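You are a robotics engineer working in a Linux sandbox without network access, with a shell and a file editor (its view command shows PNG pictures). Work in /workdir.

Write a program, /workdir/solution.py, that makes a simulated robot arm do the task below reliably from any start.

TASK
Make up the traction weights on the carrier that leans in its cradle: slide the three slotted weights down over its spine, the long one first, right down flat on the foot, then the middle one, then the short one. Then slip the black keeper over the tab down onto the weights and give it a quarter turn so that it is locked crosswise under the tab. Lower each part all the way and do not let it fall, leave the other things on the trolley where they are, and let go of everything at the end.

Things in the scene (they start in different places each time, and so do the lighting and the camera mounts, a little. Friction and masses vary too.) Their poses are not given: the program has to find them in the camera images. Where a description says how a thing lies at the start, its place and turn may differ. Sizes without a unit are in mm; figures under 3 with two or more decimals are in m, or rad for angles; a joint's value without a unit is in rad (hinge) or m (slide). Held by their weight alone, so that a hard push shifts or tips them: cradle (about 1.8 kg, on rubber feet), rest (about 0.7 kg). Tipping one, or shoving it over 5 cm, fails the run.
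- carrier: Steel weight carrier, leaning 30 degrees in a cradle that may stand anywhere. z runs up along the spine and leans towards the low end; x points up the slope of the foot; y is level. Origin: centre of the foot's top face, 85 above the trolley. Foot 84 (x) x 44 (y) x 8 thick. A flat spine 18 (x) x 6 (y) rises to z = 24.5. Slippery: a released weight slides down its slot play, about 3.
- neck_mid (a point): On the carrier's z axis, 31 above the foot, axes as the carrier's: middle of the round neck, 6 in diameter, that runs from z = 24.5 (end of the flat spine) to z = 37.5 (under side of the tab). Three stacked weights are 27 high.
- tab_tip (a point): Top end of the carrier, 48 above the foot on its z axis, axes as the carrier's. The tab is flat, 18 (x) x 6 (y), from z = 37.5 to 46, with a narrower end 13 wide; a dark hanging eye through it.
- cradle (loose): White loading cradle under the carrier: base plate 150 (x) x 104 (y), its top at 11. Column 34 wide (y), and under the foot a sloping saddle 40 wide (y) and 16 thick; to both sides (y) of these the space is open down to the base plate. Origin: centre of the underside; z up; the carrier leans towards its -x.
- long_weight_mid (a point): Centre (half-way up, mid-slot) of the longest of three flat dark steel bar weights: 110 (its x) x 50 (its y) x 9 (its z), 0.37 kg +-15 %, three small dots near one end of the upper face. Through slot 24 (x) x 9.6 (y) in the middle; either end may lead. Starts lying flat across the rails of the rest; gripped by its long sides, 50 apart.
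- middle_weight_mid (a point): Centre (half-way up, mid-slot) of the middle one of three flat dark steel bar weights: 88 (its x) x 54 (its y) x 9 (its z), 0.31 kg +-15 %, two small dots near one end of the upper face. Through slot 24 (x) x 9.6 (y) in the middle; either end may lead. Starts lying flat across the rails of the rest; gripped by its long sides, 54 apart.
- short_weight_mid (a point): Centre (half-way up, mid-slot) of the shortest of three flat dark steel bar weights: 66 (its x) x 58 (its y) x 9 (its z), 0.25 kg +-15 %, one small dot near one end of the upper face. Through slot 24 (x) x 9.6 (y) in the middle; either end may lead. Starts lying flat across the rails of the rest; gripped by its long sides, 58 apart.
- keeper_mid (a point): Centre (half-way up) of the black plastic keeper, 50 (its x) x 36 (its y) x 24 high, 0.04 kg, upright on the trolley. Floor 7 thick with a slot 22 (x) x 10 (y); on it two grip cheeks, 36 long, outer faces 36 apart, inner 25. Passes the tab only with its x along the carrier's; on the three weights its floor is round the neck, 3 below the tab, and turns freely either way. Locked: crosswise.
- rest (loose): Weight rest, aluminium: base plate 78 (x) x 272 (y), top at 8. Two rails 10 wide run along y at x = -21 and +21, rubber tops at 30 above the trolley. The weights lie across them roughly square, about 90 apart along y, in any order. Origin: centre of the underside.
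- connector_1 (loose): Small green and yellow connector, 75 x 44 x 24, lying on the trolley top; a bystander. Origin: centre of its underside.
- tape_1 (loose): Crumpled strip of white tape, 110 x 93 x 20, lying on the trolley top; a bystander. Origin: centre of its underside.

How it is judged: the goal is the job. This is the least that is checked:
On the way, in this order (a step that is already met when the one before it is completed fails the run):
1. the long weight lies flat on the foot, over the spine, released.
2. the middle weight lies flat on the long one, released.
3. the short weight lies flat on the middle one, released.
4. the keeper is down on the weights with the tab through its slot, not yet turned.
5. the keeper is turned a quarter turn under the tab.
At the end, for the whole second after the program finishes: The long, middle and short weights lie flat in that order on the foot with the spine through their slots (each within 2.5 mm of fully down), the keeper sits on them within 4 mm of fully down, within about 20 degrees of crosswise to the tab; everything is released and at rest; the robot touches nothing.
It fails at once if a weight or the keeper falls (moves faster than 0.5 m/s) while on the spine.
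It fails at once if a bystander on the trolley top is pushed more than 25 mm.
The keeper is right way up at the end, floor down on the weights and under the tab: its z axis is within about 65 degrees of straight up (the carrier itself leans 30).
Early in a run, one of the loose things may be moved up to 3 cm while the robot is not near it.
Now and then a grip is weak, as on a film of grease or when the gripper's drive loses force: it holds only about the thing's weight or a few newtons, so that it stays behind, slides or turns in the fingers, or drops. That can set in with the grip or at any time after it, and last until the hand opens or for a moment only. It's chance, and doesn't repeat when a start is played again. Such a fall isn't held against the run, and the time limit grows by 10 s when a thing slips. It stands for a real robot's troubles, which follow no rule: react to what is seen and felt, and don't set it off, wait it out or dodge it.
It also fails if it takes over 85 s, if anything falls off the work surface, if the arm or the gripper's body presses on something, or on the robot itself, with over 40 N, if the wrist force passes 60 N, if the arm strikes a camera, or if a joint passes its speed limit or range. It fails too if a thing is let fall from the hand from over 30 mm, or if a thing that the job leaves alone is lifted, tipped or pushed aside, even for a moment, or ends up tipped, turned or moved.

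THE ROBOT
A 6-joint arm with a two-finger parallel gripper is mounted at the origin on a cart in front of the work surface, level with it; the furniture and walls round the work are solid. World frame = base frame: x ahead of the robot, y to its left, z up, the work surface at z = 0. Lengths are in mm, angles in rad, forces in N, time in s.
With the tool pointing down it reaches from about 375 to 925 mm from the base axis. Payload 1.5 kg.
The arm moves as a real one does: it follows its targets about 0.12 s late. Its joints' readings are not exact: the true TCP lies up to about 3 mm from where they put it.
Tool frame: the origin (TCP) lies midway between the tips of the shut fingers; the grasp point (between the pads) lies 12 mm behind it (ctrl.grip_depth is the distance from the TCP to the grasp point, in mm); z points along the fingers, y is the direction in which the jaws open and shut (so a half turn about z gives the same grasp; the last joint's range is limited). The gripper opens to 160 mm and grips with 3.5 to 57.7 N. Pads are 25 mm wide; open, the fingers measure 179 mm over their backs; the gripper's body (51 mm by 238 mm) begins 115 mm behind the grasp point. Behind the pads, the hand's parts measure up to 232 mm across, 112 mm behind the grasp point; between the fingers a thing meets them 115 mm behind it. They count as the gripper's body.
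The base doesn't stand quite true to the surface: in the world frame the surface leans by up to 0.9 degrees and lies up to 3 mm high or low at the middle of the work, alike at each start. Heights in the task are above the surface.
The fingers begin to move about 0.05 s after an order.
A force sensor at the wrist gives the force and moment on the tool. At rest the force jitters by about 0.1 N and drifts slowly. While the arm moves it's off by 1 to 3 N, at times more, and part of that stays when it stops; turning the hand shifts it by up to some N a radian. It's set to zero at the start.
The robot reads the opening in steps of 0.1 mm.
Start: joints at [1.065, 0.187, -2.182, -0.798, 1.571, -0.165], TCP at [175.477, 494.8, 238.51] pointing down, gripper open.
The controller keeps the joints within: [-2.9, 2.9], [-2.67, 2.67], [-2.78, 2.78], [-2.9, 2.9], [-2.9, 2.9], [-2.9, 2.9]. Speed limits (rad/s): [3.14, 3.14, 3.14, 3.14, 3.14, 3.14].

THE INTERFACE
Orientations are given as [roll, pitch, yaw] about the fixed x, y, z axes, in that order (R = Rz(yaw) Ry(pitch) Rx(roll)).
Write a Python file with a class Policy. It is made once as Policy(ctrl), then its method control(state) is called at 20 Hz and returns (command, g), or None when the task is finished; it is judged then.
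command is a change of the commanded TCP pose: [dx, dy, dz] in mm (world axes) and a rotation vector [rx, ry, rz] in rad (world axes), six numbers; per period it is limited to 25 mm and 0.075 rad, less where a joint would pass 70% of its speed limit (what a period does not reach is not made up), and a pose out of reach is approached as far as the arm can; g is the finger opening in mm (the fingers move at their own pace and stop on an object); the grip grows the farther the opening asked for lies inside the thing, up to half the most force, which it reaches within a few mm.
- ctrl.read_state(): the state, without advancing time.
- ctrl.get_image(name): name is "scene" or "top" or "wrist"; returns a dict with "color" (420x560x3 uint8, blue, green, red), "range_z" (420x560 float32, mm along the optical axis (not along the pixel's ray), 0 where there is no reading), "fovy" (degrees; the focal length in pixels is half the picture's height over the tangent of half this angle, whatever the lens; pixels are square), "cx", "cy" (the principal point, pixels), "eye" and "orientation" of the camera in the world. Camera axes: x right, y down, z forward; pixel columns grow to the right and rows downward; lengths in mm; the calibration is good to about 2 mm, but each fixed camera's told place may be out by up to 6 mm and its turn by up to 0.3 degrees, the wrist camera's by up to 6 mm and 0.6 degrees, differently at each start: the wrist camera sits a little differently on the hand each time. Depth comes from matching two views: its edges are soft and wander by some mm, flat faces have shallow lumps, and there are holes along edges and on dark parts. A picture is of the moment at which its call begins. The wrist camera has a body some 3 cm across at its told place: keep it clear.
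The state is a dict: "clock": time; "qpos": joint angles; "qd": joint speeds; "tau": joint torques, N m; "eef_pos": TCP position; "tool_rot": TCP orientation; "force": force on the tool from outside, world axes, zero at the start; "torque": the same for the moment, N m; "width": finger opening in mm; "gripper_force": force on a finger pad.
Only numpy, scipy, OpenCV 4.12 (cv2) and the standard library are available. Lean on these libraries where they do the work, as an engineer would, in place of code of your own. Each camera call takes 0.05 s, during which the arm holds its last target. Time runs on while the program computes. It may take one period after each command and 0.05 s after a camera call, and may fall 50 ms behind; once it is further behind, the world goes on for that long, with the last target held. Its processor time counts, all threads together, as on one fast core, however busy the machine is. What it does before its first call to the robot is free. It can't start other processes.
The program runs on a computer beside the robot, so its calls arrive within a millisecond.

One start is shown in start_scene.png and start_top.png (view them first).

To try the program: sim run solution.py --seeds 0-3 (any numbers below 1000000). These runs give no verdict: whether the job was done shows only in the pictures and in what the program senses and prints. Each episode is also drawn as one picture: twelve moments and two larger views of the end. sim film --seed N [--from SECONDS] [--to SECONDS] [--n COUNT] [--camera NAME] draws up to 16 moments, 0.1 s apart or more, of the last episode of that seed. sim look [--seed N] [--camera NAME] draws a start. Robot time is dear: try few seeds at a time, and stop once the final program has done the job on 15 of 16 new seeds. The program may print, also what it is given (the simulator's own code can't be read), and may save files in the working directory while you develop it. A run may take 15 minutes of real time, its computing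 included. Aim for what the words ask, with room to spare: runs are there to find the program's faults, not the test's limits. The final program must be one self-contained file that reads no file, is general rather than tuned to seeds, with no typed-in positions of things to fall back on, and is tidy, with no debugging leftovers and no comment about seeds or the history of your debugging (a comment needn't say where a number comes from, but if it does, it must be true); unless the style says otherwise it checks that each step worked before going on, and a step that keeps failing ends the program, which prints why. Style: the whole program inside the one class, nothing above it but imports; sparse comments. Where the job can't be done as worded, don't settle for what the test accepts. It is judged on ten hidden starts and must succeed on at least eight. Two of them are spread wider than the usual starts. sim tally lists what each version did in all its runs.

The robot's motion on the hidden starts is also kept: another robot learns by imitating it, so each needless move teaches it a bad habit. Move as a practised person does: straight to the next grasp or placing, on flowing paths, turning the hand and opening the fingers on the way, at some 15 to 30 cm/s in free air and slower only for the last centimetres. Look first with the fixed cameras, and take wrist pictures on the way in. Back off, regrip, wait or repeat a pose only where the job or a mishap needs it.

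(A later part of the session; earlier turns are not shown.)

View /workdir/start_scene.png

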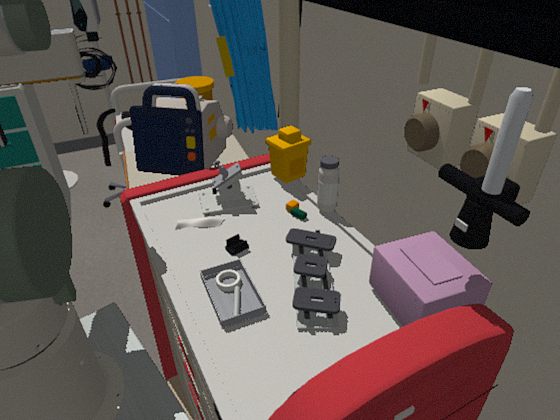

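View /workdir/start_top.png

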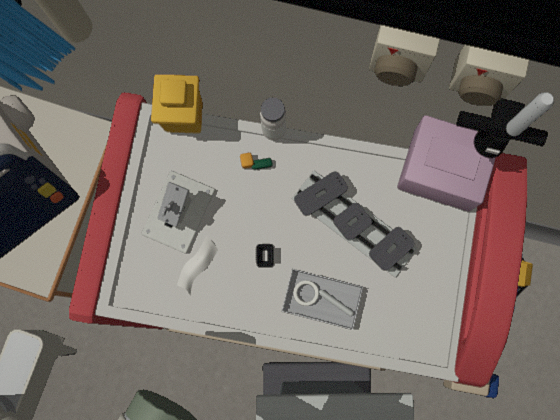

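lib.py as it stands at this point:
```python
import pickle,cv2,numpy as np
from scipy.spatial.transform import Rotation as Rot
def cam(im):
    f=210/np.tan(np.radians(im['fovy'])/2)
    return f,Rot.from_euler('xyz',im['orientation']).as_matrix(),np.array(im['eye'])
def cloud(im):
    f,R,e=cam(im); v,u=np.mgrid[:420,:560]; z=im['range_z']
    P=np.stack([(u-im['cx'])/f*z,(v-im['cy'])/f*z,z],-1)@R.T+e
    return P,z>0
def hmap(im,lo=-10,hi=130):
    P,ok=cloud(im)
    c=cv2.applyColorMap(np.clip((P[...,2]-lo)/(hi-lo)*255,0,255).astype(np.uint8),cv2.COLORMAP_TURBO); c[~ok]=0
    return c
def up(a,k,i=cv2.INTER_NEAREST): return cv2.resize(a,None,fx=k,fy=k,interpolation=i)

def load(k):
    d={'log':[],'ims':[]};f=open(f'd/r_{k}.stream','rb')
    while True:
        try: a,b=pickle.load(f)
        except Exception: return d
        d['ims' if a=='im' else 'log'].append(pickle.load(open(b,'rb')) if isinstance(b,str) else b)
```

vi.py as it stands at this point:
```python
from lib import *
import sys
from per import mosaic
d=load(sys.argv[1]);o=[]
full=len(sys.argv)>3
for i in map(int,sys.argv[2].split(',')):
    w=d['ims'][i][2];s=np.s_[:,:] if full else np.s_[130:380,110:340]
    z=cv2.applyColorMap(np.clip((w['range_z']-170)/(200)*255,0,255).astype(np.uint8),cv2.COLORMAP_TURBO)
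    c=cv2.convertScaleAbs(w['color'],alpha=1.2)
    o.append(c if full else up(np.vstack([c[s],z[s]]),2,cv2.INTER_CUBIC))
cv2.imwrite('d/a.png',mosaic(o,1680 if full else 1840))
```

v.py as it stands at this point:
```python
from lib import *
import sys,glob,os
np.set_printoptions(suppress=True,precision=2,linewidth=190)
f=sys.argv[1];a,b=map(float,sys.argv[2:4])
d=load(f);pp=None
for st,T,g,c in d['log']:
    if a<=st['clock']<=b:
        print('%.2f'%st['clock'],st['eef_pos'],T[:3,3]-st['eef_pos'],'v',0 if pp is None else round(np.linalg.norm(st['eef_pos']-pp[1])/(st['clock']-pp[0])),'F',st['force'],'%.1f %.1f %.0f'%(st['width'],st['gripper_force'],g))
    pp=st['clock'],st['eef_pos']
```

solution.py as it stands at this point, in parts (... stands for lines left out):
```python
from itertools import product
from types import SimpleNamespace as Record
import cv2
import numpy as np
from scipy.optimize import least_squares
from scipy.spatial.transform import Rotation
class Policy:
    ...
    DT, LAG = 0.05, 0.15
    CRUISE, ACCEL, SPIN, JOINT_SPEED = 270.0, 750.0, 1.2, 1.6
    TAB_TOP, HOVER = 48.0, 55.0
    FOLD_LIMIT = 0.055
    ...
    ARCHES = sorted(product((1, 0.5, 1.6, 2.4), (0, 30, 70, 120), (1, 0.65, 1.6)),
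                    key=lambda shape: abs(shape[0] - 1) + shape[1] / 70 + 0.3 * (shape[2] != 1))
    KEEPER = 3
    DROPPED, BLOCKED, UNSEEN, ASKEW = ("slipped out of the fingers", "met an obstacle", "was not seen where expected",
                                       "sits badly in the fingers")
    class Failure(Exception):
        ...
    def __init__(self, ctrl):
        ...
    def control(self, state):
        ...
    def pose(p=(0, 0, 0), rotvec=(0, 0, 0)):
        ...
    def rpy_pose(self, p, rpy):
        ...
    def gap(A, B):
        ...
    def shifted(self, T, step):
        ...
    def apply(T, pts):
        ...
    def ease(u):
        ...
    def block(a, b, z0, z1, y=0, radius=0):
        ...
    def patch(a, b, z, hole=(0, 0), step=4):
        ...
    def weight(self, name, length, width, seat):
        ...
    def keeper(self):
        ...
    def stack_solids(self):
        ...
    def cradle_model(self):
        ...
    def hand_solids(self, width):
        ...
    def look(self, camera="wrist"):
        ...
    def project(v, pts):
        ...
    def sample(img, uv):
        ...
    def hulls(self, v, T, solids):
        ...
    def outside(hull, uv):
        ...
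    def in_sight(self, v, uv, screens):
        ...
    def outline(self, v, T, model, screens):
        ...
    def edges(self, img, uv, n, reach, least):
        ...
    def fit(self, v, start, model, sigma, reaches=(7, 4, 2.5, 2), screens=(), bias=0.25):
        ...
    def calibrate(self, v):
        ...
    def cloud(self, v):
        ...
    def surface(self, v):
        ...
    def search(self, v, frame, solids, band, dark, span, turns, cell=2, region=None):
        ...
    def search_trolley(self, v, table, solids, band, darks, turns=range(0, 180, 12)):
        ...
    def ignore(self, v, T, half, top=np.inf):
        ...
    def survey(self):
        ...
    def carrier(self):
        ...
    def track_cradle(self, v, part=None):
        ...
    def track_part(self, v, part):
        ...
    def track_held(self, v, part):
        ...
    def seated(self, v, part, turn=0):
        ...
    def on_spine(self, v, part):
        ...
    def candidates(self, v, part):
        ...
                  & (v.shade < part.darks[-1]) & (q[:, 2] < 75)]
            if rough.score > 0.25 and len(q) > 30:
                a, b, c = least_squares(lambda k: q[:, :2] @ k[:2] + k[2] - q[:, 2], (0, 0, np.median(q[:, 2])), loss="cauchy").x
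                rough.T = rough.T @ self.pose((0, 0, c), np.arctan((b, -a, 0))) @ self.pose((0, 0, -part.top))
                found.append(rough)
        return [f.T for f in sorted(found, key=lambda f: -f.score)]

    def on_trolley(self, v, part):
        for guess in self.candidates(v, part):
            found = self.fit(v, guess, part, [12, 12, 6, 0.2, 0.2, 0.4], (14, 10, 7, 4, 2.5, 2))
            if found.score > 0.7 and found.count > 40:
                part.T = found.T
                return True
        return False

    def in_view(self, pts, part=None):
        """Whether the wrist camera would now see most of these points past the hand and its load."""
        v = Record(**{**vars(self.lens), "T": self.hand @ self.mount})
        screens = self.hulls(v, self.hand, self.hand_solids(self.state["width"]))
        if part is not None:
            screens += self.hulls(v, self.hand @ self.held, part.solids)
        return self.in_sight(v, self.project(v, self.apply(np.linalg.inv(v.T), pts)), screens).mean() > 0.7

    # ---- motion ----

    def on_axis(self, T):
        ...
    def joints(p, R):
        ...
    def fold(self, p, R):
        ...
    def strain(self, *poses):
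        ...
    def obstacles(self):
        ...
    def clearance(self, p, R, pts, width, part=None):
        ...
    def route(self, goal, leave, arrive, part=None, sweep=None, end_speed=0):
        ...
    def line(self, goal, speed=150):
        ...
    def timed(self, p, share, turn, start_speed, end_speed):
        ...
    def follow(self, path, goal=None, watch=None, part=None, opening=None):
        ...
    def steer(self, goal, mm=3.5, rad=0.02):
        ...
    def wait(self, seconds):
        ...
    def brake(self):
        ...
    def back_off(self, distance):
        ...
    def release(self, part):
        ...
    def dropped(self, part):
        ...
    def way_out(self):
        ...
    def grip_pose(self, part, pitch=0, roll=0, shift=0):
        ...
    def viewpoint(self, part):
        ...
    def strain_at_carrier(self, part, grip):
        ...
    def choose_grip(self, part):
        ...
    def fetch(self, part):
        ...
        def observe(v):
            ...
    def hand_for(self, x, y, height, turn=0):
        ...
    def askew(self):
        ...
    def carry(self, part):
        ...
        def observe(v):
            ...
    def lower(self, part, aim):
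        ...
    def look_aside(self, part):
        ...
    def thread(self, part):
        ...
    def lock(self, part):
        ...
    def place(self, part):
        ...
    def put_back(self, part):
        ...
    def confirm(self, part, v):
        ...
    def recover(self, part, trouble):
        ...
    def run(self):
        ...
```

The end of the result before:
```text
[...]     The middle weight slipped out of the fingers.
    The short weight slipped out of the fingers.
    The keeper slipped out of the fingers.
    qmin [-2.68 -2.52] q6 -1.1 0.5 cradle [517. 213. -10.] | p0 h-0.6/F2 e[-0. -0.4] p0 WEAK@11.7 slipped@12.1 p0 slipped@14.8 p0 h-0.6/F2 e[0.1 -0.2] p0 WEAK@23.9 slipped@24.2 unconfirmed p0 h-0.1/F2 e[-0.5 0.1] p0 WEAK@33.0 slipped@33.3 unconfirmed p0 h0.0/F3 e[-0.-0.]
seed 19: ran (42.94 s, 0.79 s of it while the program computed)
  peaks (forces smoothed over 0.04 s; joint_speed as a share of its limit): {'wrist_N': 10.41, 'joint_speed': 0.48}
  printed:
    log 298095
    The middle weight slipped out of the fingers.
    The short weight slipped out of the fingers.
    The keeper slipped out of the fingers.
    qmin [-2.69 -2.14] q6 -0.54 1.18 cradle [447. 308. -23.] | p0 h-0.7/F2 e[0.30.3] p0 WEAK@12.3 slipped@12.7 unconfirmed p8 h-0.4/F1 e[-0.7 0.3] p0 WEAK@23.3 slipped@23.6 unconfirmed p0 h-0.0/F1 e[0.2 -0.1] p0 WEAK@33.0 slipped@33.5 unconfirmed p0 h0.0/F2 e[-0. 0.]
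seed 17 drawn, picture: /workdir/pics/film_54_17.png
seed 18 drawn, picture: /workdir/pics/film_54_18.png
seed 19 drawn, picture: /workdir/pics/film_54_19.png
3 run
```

```bash
cd /workdir; grep -A40 -m2 "INJECT" d/r_313372.txt | tail -n 32| cut -c1-170; grep -A22 -m1 INJECT d/r_287544.txt | cut -c1-170
```

View /workdir/pics/film_54_17.png

```text
 20.04 part True ['0.96/108'] im 18 [508.45 -54.02  26.22  -0.24   0.83 -54.33] hand [-43.  39.  88.]
 20.39 part True ['0.99/134'] im 19 [508.38 -54.12  26.61   0.12   0.55 -54.79] hand [-2.  1. 43.]
 20.84   -> None
 21.09 follow [598.55 202.36] T 1.86 L 344.66 w 57.74 gf 28.83
 21.74 INJECT air
 21.84 WEAK 0.2
 22.24   -> slipped out of the fingers
 22.79 seated False ['0.31/26'] im 20 [-3.92  3.23  9.07 -0.25 -0.05 -0.09]
 22.79 on_spine False ['0.51/43', '0.33/27', '0.00/44', '0.00/38', '0.00/43'] im 20 [508.38 -54.12  26.61   0.12   0.55 -54.79]
 22.79 part False ['0.27/28', '0.19/21'] im 20 [508.38 -54.12  26.61   0.12   0.55 -54.79] hand [-147.  146.  128.]
 22.79 on_trolley False ['0.44/44', '0.24/21'] im 20 [508.38 -54.12  26.61   0.12   0.55 -54.79]
 22.79 follow [598.55 202.36] T 1.03 L 101.62 w 75.94 gf 0.0
 22.79 cpu 0.15
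 23.98   -> None
 24.13 part False ['0.23/21', '0.18/20'] im 21 [508.38 -54.12  26.61   0.12   0.55 -54.79] hand [-115.   51.  147.]
 24.13 on_trolley False ['0.45/39', '0.27/21'] im 21 [508.38 -54.12  26.61   0.12   0.55 -54.79]
 24.13 follow [598.55 202.36] T 1.39 L 227.29 w 129.95 gf 0.0
 24.13 cpu 0.38
 25.89   -> None
 26.04 part False ['0.13/13', '0.00/0'] im 24 [508.38 -54.12  26.61   0.12   0.55 -54.79] hand [111.  69. 149.]
 26.04 on_trolley False ['0.16/31'] im 24 [508.38 -54.12  26.61   0.12   0.55 -54.79]
 26.04 follow [598.55 202.36] T 1.28 L 199.31 w 129.95 gf 0.0
 26.04 cpu 0.1
 27.39   -> None
 27.54 part False ['0.22/22', '0.15/22'] im 25 [508.38 -54.12  26.61   0.12   0.55 -54.79] hand [-79.  12. 148.]
 27.54 on_trolley False ['0.55/48', '0.40/31'] im 25 [508.38 -54.12  26.61   0.12   0.55 -54.79]
 27.54 follow [598.55 202.36] T 0.74 L 63.69 w 129.95 gf 0.0
 27.54 cpu 0.1
 28.39   -> None
 28.54 part False ['0.24/18', '0.18/24'] im 26 [508.38 -54.12  26.61   0.12   0.55 -54.79] hand [-100.   71.  147.]
 28.54 on_trolley False ['0.51/42', '0.29/29'] im 26 [508.38 -54.12  26.61   0.12   0.55 -54.79]
 28.54 cpu 0.09
 11.55 INJECT air
 11.65 WEAK 0.0
 12.05   -> slipped out of the fingers
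 12.60 part False ['0.20/24', '0.00/1'] im 12 [ 461.91 -162.23   26.62    0.68    0.34  -16.25] hand [-60. 220. 117.]
 12.60 on_trolley True ['0.92/115'] im 12 [466.49 -64.77  35.96  -0.52  -0.98 163.98]
 12.60 grip middle weight [466.49 -64.77  35.96   0.52   0.98 -16.02] pitch 0.0
 12.60 follow [516.4  212.41] T 1.27 L 189.4 w 71.87 gf 0.0
 12.60 cpu 0.17
 13.30 part False ['0.60/71', '0.60/71'] im 13 [466.49 -64.77  35.96   0.52   0.98 -16.02] hand [-19.  62.  87.]
 13.70 part True ['0.88/133'] im 14 [466.44 -65.38  36.51   0.56   0.08 -16.4 ] hand [-1.  1. 38.]
 14.30   -> None
 14.55 follow [516.4  212.41] T 1.83 L 346.01 w 53.68 gf 28.85
 14.85   -> slipped out of the fingers
 15.40 part True ['0.93/141'] im 15 [465.   -65.37  36.57   0.53   0.31 -16.43] hand [-1.  6. 39.]
 15.40 grip middle weight [465.   -65.37  36.57   0.53   0.31 -16.43] pitch 0.0
 15.40 follow [516.4  212.41] T 0.62 L 41.42 w 71.87 gf 0.0
 15.40 part True ['0.89/134'] im 16 [464.98 -65.36  36.56   0.63   0.25 -16.47] hand [-1.  6. 39.]
 15.40 cpu 0.11
 16.15   -> None
 16.30 follow [516.4  212.41] T 1.83 L 345.72 w 53.79 gf 21.65
 17.45 held None ['0.99/138'] im 17 [-0.07  0.04 -0.88 -0.07 -0.49 -0.18] on carrier [   3.48 -106.64   70.72   -0.87    9.     -2.6 ]
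 17.45 cradle True ['0.85/64'] im 17 meas [ 0.36  0.42  0.54  0.37 -0.11  0.55] est [495.   214.9  127.13   0.65 -28.92  -9.64] doubt 0.17 hand [   3. -107.   72.]
 18.10 held None ['0.91/127'] im 18 [ 0.06  0.04 -0.83 -0.21 -0.07 -0.04] on carrier [ 0.59 -0.78 64.59 -0.03  0.51  0.14]
```

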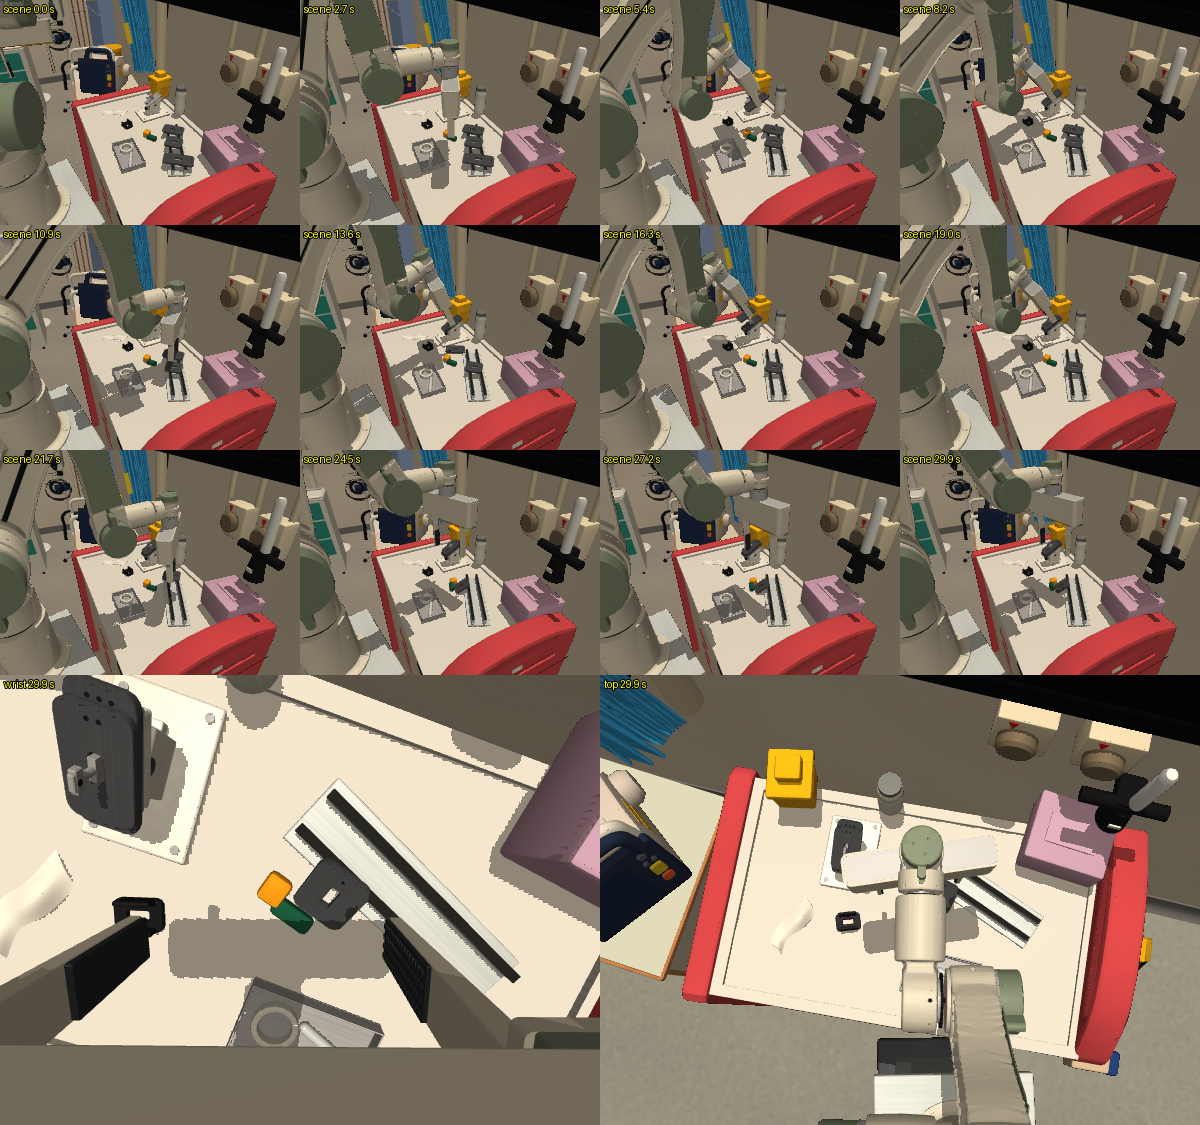

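```bash
cd /workdir; python3 - <<'E'
s=open('solution.py').read()
def rep(a,b,new):
    global s
    i=s.index(a);j=s.index(b,i) if b else len(s);s=s[:i]+new+s[j:]
rep("    def on_trolley(","    def in_view(",'''    def on_trolley(self, v, part):
        fits = []
        for guess in self.candidates(v, part):
            band = (-8, 30) if part.is_keeper else (part.top - 3, part.top + 3)
            for turns in (range(-40, 50, 10), range(50, 140, 10)):
                rough = self.search(v, guess, part.solids, band, part.darks[-1], 24, turns)
                fits.append(self.fit(v, rough.T, part, [12, 12, 6, 0.2, 0.2, 0.4], (10, 7, 4, 2.5, 2)))
        found = max((f for f in fits if f.score > 0.7 and f.count > 40), key=lambda f: f.score, default=None)
        if found:
            part.T = found.T
        return bool(found)

''')
open('solution.py','w').write(s)
E
cat > t6.py <<'E'
from lib import *
from solution import Policy
import sys,time
np.set_printoptions(suppress=True,precision=1,linewidth=200)
d=load(sys.argv[1]);j=int(sys.argv[2])
class C:
    def read_state(s):return d['ims'][s.i][1]
    def get_image(s,n):return d['ims'][s.i][2]
c=C();p=Policy(c);c.i=0;v=p.look();p.hand=v.hand;p.calibrate(v);c.i=1;p.survey();p.stacked=j
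o=p.fit
def w(*a,**k):
    r=o(*a,**k);print('%.2f/%d'%(r.score,r.count),end=' ');return r
p.fit=w
for c.i in map(int,sys.argv[3].split(',')):
    t=time.time();r=p.on_trolley(p.look(),p.parts[j]);T=p.parts[j].T;print(r,T[:3,3],Rot.from_matrix(T[:3,:3]).as_euler('xyz',True),round(time.time()-t,2))
E
python3 t6.py 313372 2 20,21,24,25,26; python3 t6.py 287544 1 12,13,15
```

```text
0.47/47 0.90/88 0.39/39 0.90/88 True [509.4  17.3  14.6] [  4.2  30.4 153.8] 0.11
0.51/44 0.93/78 0.33/31 0.17/15 True [509.4  17.5  15.1] [  4.6  30.7 153.8] 0.1
0.30/35 0.18/36 False [509.4  17.5  15.1] [  4.6  30.7 153.8] 0.08
0.53/47 0.87/72 0.18/16 0.19/17 True [509.5  17.2  15.6] [  5.4  30.4 154.5] 0.1
0.52/43 0.86/70 0.31/32 0.35/25 True [509.6  17.3  15.2] [  5.1  30.5 154. ] 0.1
0.92/115 0.24/30 0.24/22 0.12/10 0.10/12 0.38/70 True [466.5 -64.8  36. ] [ -0.5  -1.  164. ] 0.15
0.60/71 0.25/32 0.20/18 0.12/12 False [466.5 -64.8  36. ] [ -0.5  -1.  164. ] 0.12
0.93/141 0.22/32 0.33/41 0.14/17 True [465.  -65.4  36.6] [ -0.5  -0.3 163.6] 0.12
```

```bash
cd /workdir; cat > inj2.txt <<'E'
    once=set()
    def first(s,k):
        r=k not in s.once;s.once.add(k);return r
    def askew(s):
        if MODE=='askew' and s.hand[2,3]>90 and s.first(('a',s.stacked)): return True
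        return super().askew()
    def thread(s,part):
        if MODE=='jam' and s.first(('j',s.stacked)):
            d=[(3,7,0),(0,-2.8,0),(0,2.1,0),(3.5,0,0)][s.stacked];s.cradle=s.cradle@s.pose(d)
        return (yield from super().thread(part))
    def lock(s,part):
        g=super().lock(part)
        if MODE=='jam' and s.first('l'):
            for _ in range(15): next(g);yield
        else: yield from g
E
t(){ sed "s/MODE/'$1'/" inj2.txt > inj1.txt; python3 mkdev.py inj1.txt; sim run dev.py --seeds $2; }; t askew 20; t jam 21,23
```

```text
seed 20: ran (52.94 s, 0.29 s of it while the program computed)
  peaks (forces smoothed over 0.04 s; joint_speed as a share of its limit): {'wrist_N': 20.72, 'joint_speed': 0.49}
  printed:
    log 323075
    The long weight was not seen where expected.
    The long weight sits badly in the fingers.
    The middle weight sits badly in the fingers.
    The short weight sits badly in the fingers.
    The keeper sits badly in the fingers.
    qmin [-2.71 -2.39] q6 -1.07 0.55 cradle [459. 205.  -4.] | p16 was not@3.3 p16 sits ba@6.2 p16 h-0.5/F2 e[-0.2-1. ] p16 sits ba@19.5 p16 h-0.6/F3 e[0.2 -0.3] p16 sits ba@32.0 p16 h-0.4/F3 e[-0.2 0.1] p12 sits ba@42.5 p8 h0.3/F3 e[-0. 0.]
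seed 20 drawn, picture: /workdir/pics/film_55_20.png
1 run
seed 21: ran (39.87 s, 0.12 s of it while the program computed)
  peaks (forces smoothed over 0.04 s; joint_speed as a share of its limit): {'wrist_N': 14.04, 'joint_speed': 0.5}
  printed:
    log 315750
    The long weight stopped 49 mm above its seat; trying again.
    The short weight stopped 26 mm above its seat; trying again.
    The keeper stopped 20 mm above its seat; trying again.
    The keeper is not seated.
    qmin [-2.51 -2.26] q6 -1.14 0.64 cradle [581. 220.  -8.] | p0 h48.8/F2 h0.2/F2 e[-0.6-0.7] p0 h-0.1/F6 e[0.72.6] p0 h26.3/F3 h-0.1/F1 e[-0.4-1.2] p0 h20.0/F4 h0.2/F2 unconfirmed unconfirmed e[-0. 0.]
seed 23: ran (45.19 s, 0.14 s of it while the program computed)
  peaks (forces smoothed over 0.04 s; joint_speed as a share of its limit): {'wrist_N': 11.45, 'joint_speed': 0.4}
  printed:
    log 299978
    The long weight stopped 49 mm above its seat; trying again.
    The middle weight stopped 35 mm above its seat; trying again.
    The short weight stopped 26 mm above its seat; trying again.
    The keeper stopped 20 mm above its seat; trying again.
    The keeper is not seated.
    qmin [-2.7  -2.28] q6 -1.39 1.25 cradle [593. 221.   4.] | p0 h48.8/F3 h0.3/F1 e[-0.5-0.7] p0 h34.8/F1 h0.1/F2 e[0.1 -0.9] p0 h25.8/F2 h0.2/F1 e[-0. -0.9] p0 h20.3/F3 h0.3/F2 unconfirmed unconfirmed e[0.0.]
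seed 21 drawn, picture: /workdir/pics/film_57_21.png
seed 23 drawn, picture: /workdir/pics/film_57_23.png
2 run
```

```bash
cd /workdir; head -14 d/r_323075.txt | cut -c1-170; grep -B3 -A14 -m1 "lower 4[34]" d/r_299978.txt | cut -c1-180;  python3 vi.py 323075 2,3,4 f; python3 v.py 323075 2.6 4.2
```

View /workdir/d/a.png

```text
  0.00 survey ['1.00/178', '1.00/178', '1.00/178', '1.00/178', '1.00/178', '1.00/178', '1.00/178', '1.00/178'] [480.95 209.02   8.68   0.32   0.93   0.  ]
  0.00 grip long weight [ 384.09 -189.66   38.     -0.52    0.84  -51.  ] pitch 16.0
  0.00 follow [480.95 209.02] T 3.46 L 769.4 w 160.01 gf 0.0
  0.00 cpu 0.24
  2.94 part False ['0.20/35', '0.00/18'] im 2 [ 384.09 -189.66   38.     -0.52    0.84  -51.  ] hand [-78.  30.  76.]
  3.34 part False ['0.46/71', '0.00/7'] im 3 [ 384.09 -189.66   38.     -0.52    0.84  -51.  ] hand [-10.   2.  45.]
  3.34   -> was not seen where expected
  3.64 part False ['0.42/65', '0.00/4'] im 4 [ 384.09 -189.66   38.     -0.52    0.84  -51.  ] hand [-6.  1. 42.]
  3.64 on_trolley True ['1.00/155', '0.23/40', '1.00/155', '0.29/50'] im 4 [ 385.91 -176.85   27.53    0.38   -0.36  132.44]
  3.64 grip long weight [ 385.91 -176.85   27.53   -0.38    0.36  -47.56] pitch 16.0
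  3.64 follow [480.95 209.02] T 0.7 L 50.84 w 68.03 gf 0.0
  3.64 part True ['1.00/153'] im 5 [ 385.92 -176.87   27.48   -0.52    0.34  -47.6 ] hand [ 3. -8. 53.]
  3.64 cpu 0.23
  4.59   -> None
 15.29 cradle True ['0.92/60'] im 14 meas [-0.08  0.49  0.52  0.24 -0.14  0.47] est [570.22 216.96 126.04   0.84 -29.1    4.21] doubt 0.11 hand [-22. -98.  87.]
 15.94 held None ['0.95/106'] im 15 [-0.25 -0.14 -1.21 -0.07  0.56  0.42] on carrier [ 0.57 -0.69 64.63 -0.08  0.16  0.29]
 16.09   -> None
 16.79 lower 43.75 F [1.16 1.5  7.08]
 16.79 held None ['1.00/113'] im 16 [-0.32 -0.07 -1.26 -0.08  0.3   0.23] on carrier [ 0.3   0.8  43.7   0.12 -0.34 -0.17]
 16.79 follow [592.26 217.55] T 0.9 L 90.14 w 53.68 gf 28.84
 17.74   -> None
 17.89 held None ['0.99/112'] im 17 [-0.68  0.03 -1.23  0.18  0.4   0.19] on carrier [-0.32 74.75 69.19  0.26  0.09 -0.05]
 17.89 cradle True ['0.94/79'] im 17 meas [ 0.34  3.73 -0.53 -0.19  0.07 -0.55] est [570.7  217.93 125.75   0.96 -29.02   3.58] doubt 0.2 hand [-1. 71. 71.]
 17.89 follow [592.35 221.32] T 0.87 L 86.88 w 53.68 gf 28.84
 18.84   -> None
 20.79 lower 9.12 F [1.55 0.8  9.07]
 20.79 held None ['0.90/92'] im 18 [-0.32 -0.15 -1.2  -0.1   0.35  0.31] on carrier [ 1.48 -0.12  9.16 -0.29 -0.25  0.11]
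 20.99 seated True ['0.94/132'] im 19 [-3.02 -0.09  9.13 -0.7  -0.33  0.1 ]
 20.99 cradle True ['0.86/72'] im 19 meas [ 0.07 -1.02  0.35  0.1  -0.04  0.39] est [570.66 216.97 126.05   0.85 -29.07   4.  ] doubt 0.09 hand [ 2.  1. 11.]
 20.99 grip short weight [ 494.98 -120.32   22.98   -0.01    0.91  -45.  ] pitch 0.0
 20.99 follow [592.41 220.3 ] T 2.35 L 455.4 w 65.88 gf 0.0
 22.69 part True ['0.66/77', '0.98/111'] im 20 [ 491.06 -112.55   26.75    0.13    0.64  -42.93] hand [-29.  49.  78.]
2.64 [336.53 -36.41 136.26] [ 13.27 -40.56 -11.41] v 269 F [ 0.99 -1.19 -0.19] 67.0 0.0 67
2.69 [340.35 -48.9  133.  ] [ 13.22 -40.48 -11.75] v 269 F [ 1.3  -0.51  0.42] 67.0 0.0 67
2.74 [344.16 -61.38 129.64] [ 13.18 -40.4  -12.11] v 269 F [ 1.23 -0.03  0.97] 67.0 0.0 67
2.79 [347.97 -73.84 126.17] [ 13.1  -40.28 -12.57] v 270 F [1.5  0.12 0.49] 67.0 0.0 67
2.84 [351.76 -86.26 122.58] [ 13.03 -40.11 -13.14] v 269 F [ 1.34 -0.1   0.55] 67.0 0.0 67
2.89 [355.53 -98.65 118.85] [ 12.94 -39.88 -13.83] v 270 F [ 1.84 -0.25  0.41] 67.0 0.0 67
2.94 [ 359.31 -111.01  114.95] [ 12.77 -39.48 -14.68] v 270 F [1.9 0.  0.5] 67.0 0.0 67
3.04 [ 365.9  -134.11  107.12] [  9.58 -27.69 -11.94] v 253 F [ 2.1  -5.79 -0.81] 67.0 0.0 67
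3.09 [ 367.93 -139.72  104.63] [ 10.51 -31.92 -14.67] v 129 F [1.09 1.05 0.67] 67.0 0.0 67
3.14 [ 370.32 -147.96  101.04] [ 10.44 -31.49 -16.35] v 186 F [1.36 0.78 0.57] 67.0 0.0 67
3.19 [ 373.37 -158.91   96.66] [  8.35 -23.79 -14.61] v 244 F [ 0.53 -1.52 -0.34] 67.0 0.0 67
3.24 [ 377.16 -168.87   91.91] [  4.92 -15.07 -11.21] v 233 F [ 1.77 -1.97  0.67] 67.0 0.0 67
3.29 [ 379.27 -177.27   86.89] [ 2.96 -7.19 -6.87] v 200 F [ 1.87 -4.18 -0.69] 67.0 0.0 67
3.34 [ 380.   -181.52   82.96] [ 2.24 -2.94 -2.93] v 117 F [ 1.63 -2.65 -1.4 ] 67.0 0.0 68
3.44 [ 380.26 -183.31   79.69] [ 1.98 -1.15  0.33] v 37 F [ 1.15 -1.63 -0.73] 67.0 0.0 68
3.49 [ 380.68 -183.31   79.78] [ 1.56 -1.15  0.24] v 9 F [ 1.4  -0.75 -0.32] 67.7 0.0 68
3.54 [ 381.18 -183.82   80.12] [ 1.06 -0.64 -0.09] v 16 F [ 1.36 -1.01 -0.05] 67.9 0.0 68
3.59 [ 381.42 -184.15   80.18] [ 0.82 -0.3  -0.16] v 8 F [ 1.07 -1.61 -0.22] 67.9 0.0 68
3.64 [ 381.63 -184.2    80.3 ] [ 0.75  0.25 -0.95] v 5 F [ 1.28 -1.01 -0.11] 68.0 0.0 62
3.94 [ 382.38 -184.57   80.57] [ 0.4   2.08 -3.29] v 3 F [ 1.09 -1.58  0.22] 68.0 0.0 62
3.99 [ 382.52 -184.66   80.43] [ 0.91  4.52 -6.75] v 4 F [ 0.79 -1.31 -0.09] 64.6 0.0 62
4.04 [ 383.36 -184.83   80.01] [  0.89   7.65 -11.71] v 19 F [ 0.86 -1.28  0.15] 62.9 0.0 62
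4.09 [ 384.83 -184.51   78.71] [ -0.07   9.27 -17.12] v 40 F [ 1.22 -1.94  0.99] 62.4 0.0 62
4.14 [ 385.9  -182.62   75.55] [ -1.2    7.38 -20.29] v 77 F [ 1.58 -2.3   1.02] 62.1 0.0 62
4.19 [ 386.46 -179.54   70.45] [ -1.81   4.3  -20.57] v 120 F [ 1.61 -1.23  0.59] 62.0 0.0 62
```

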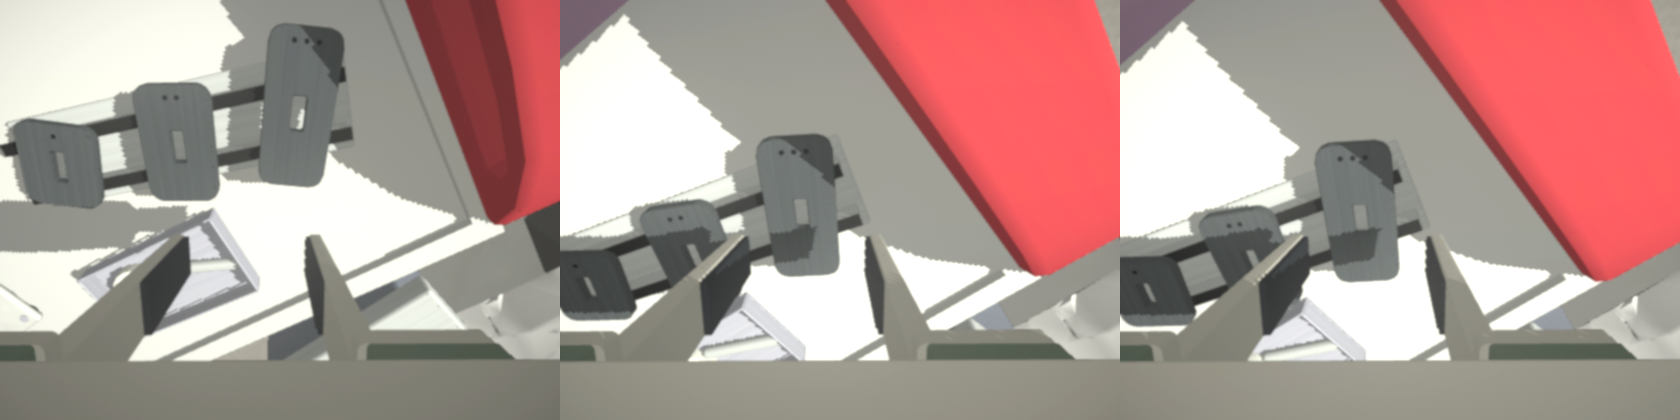

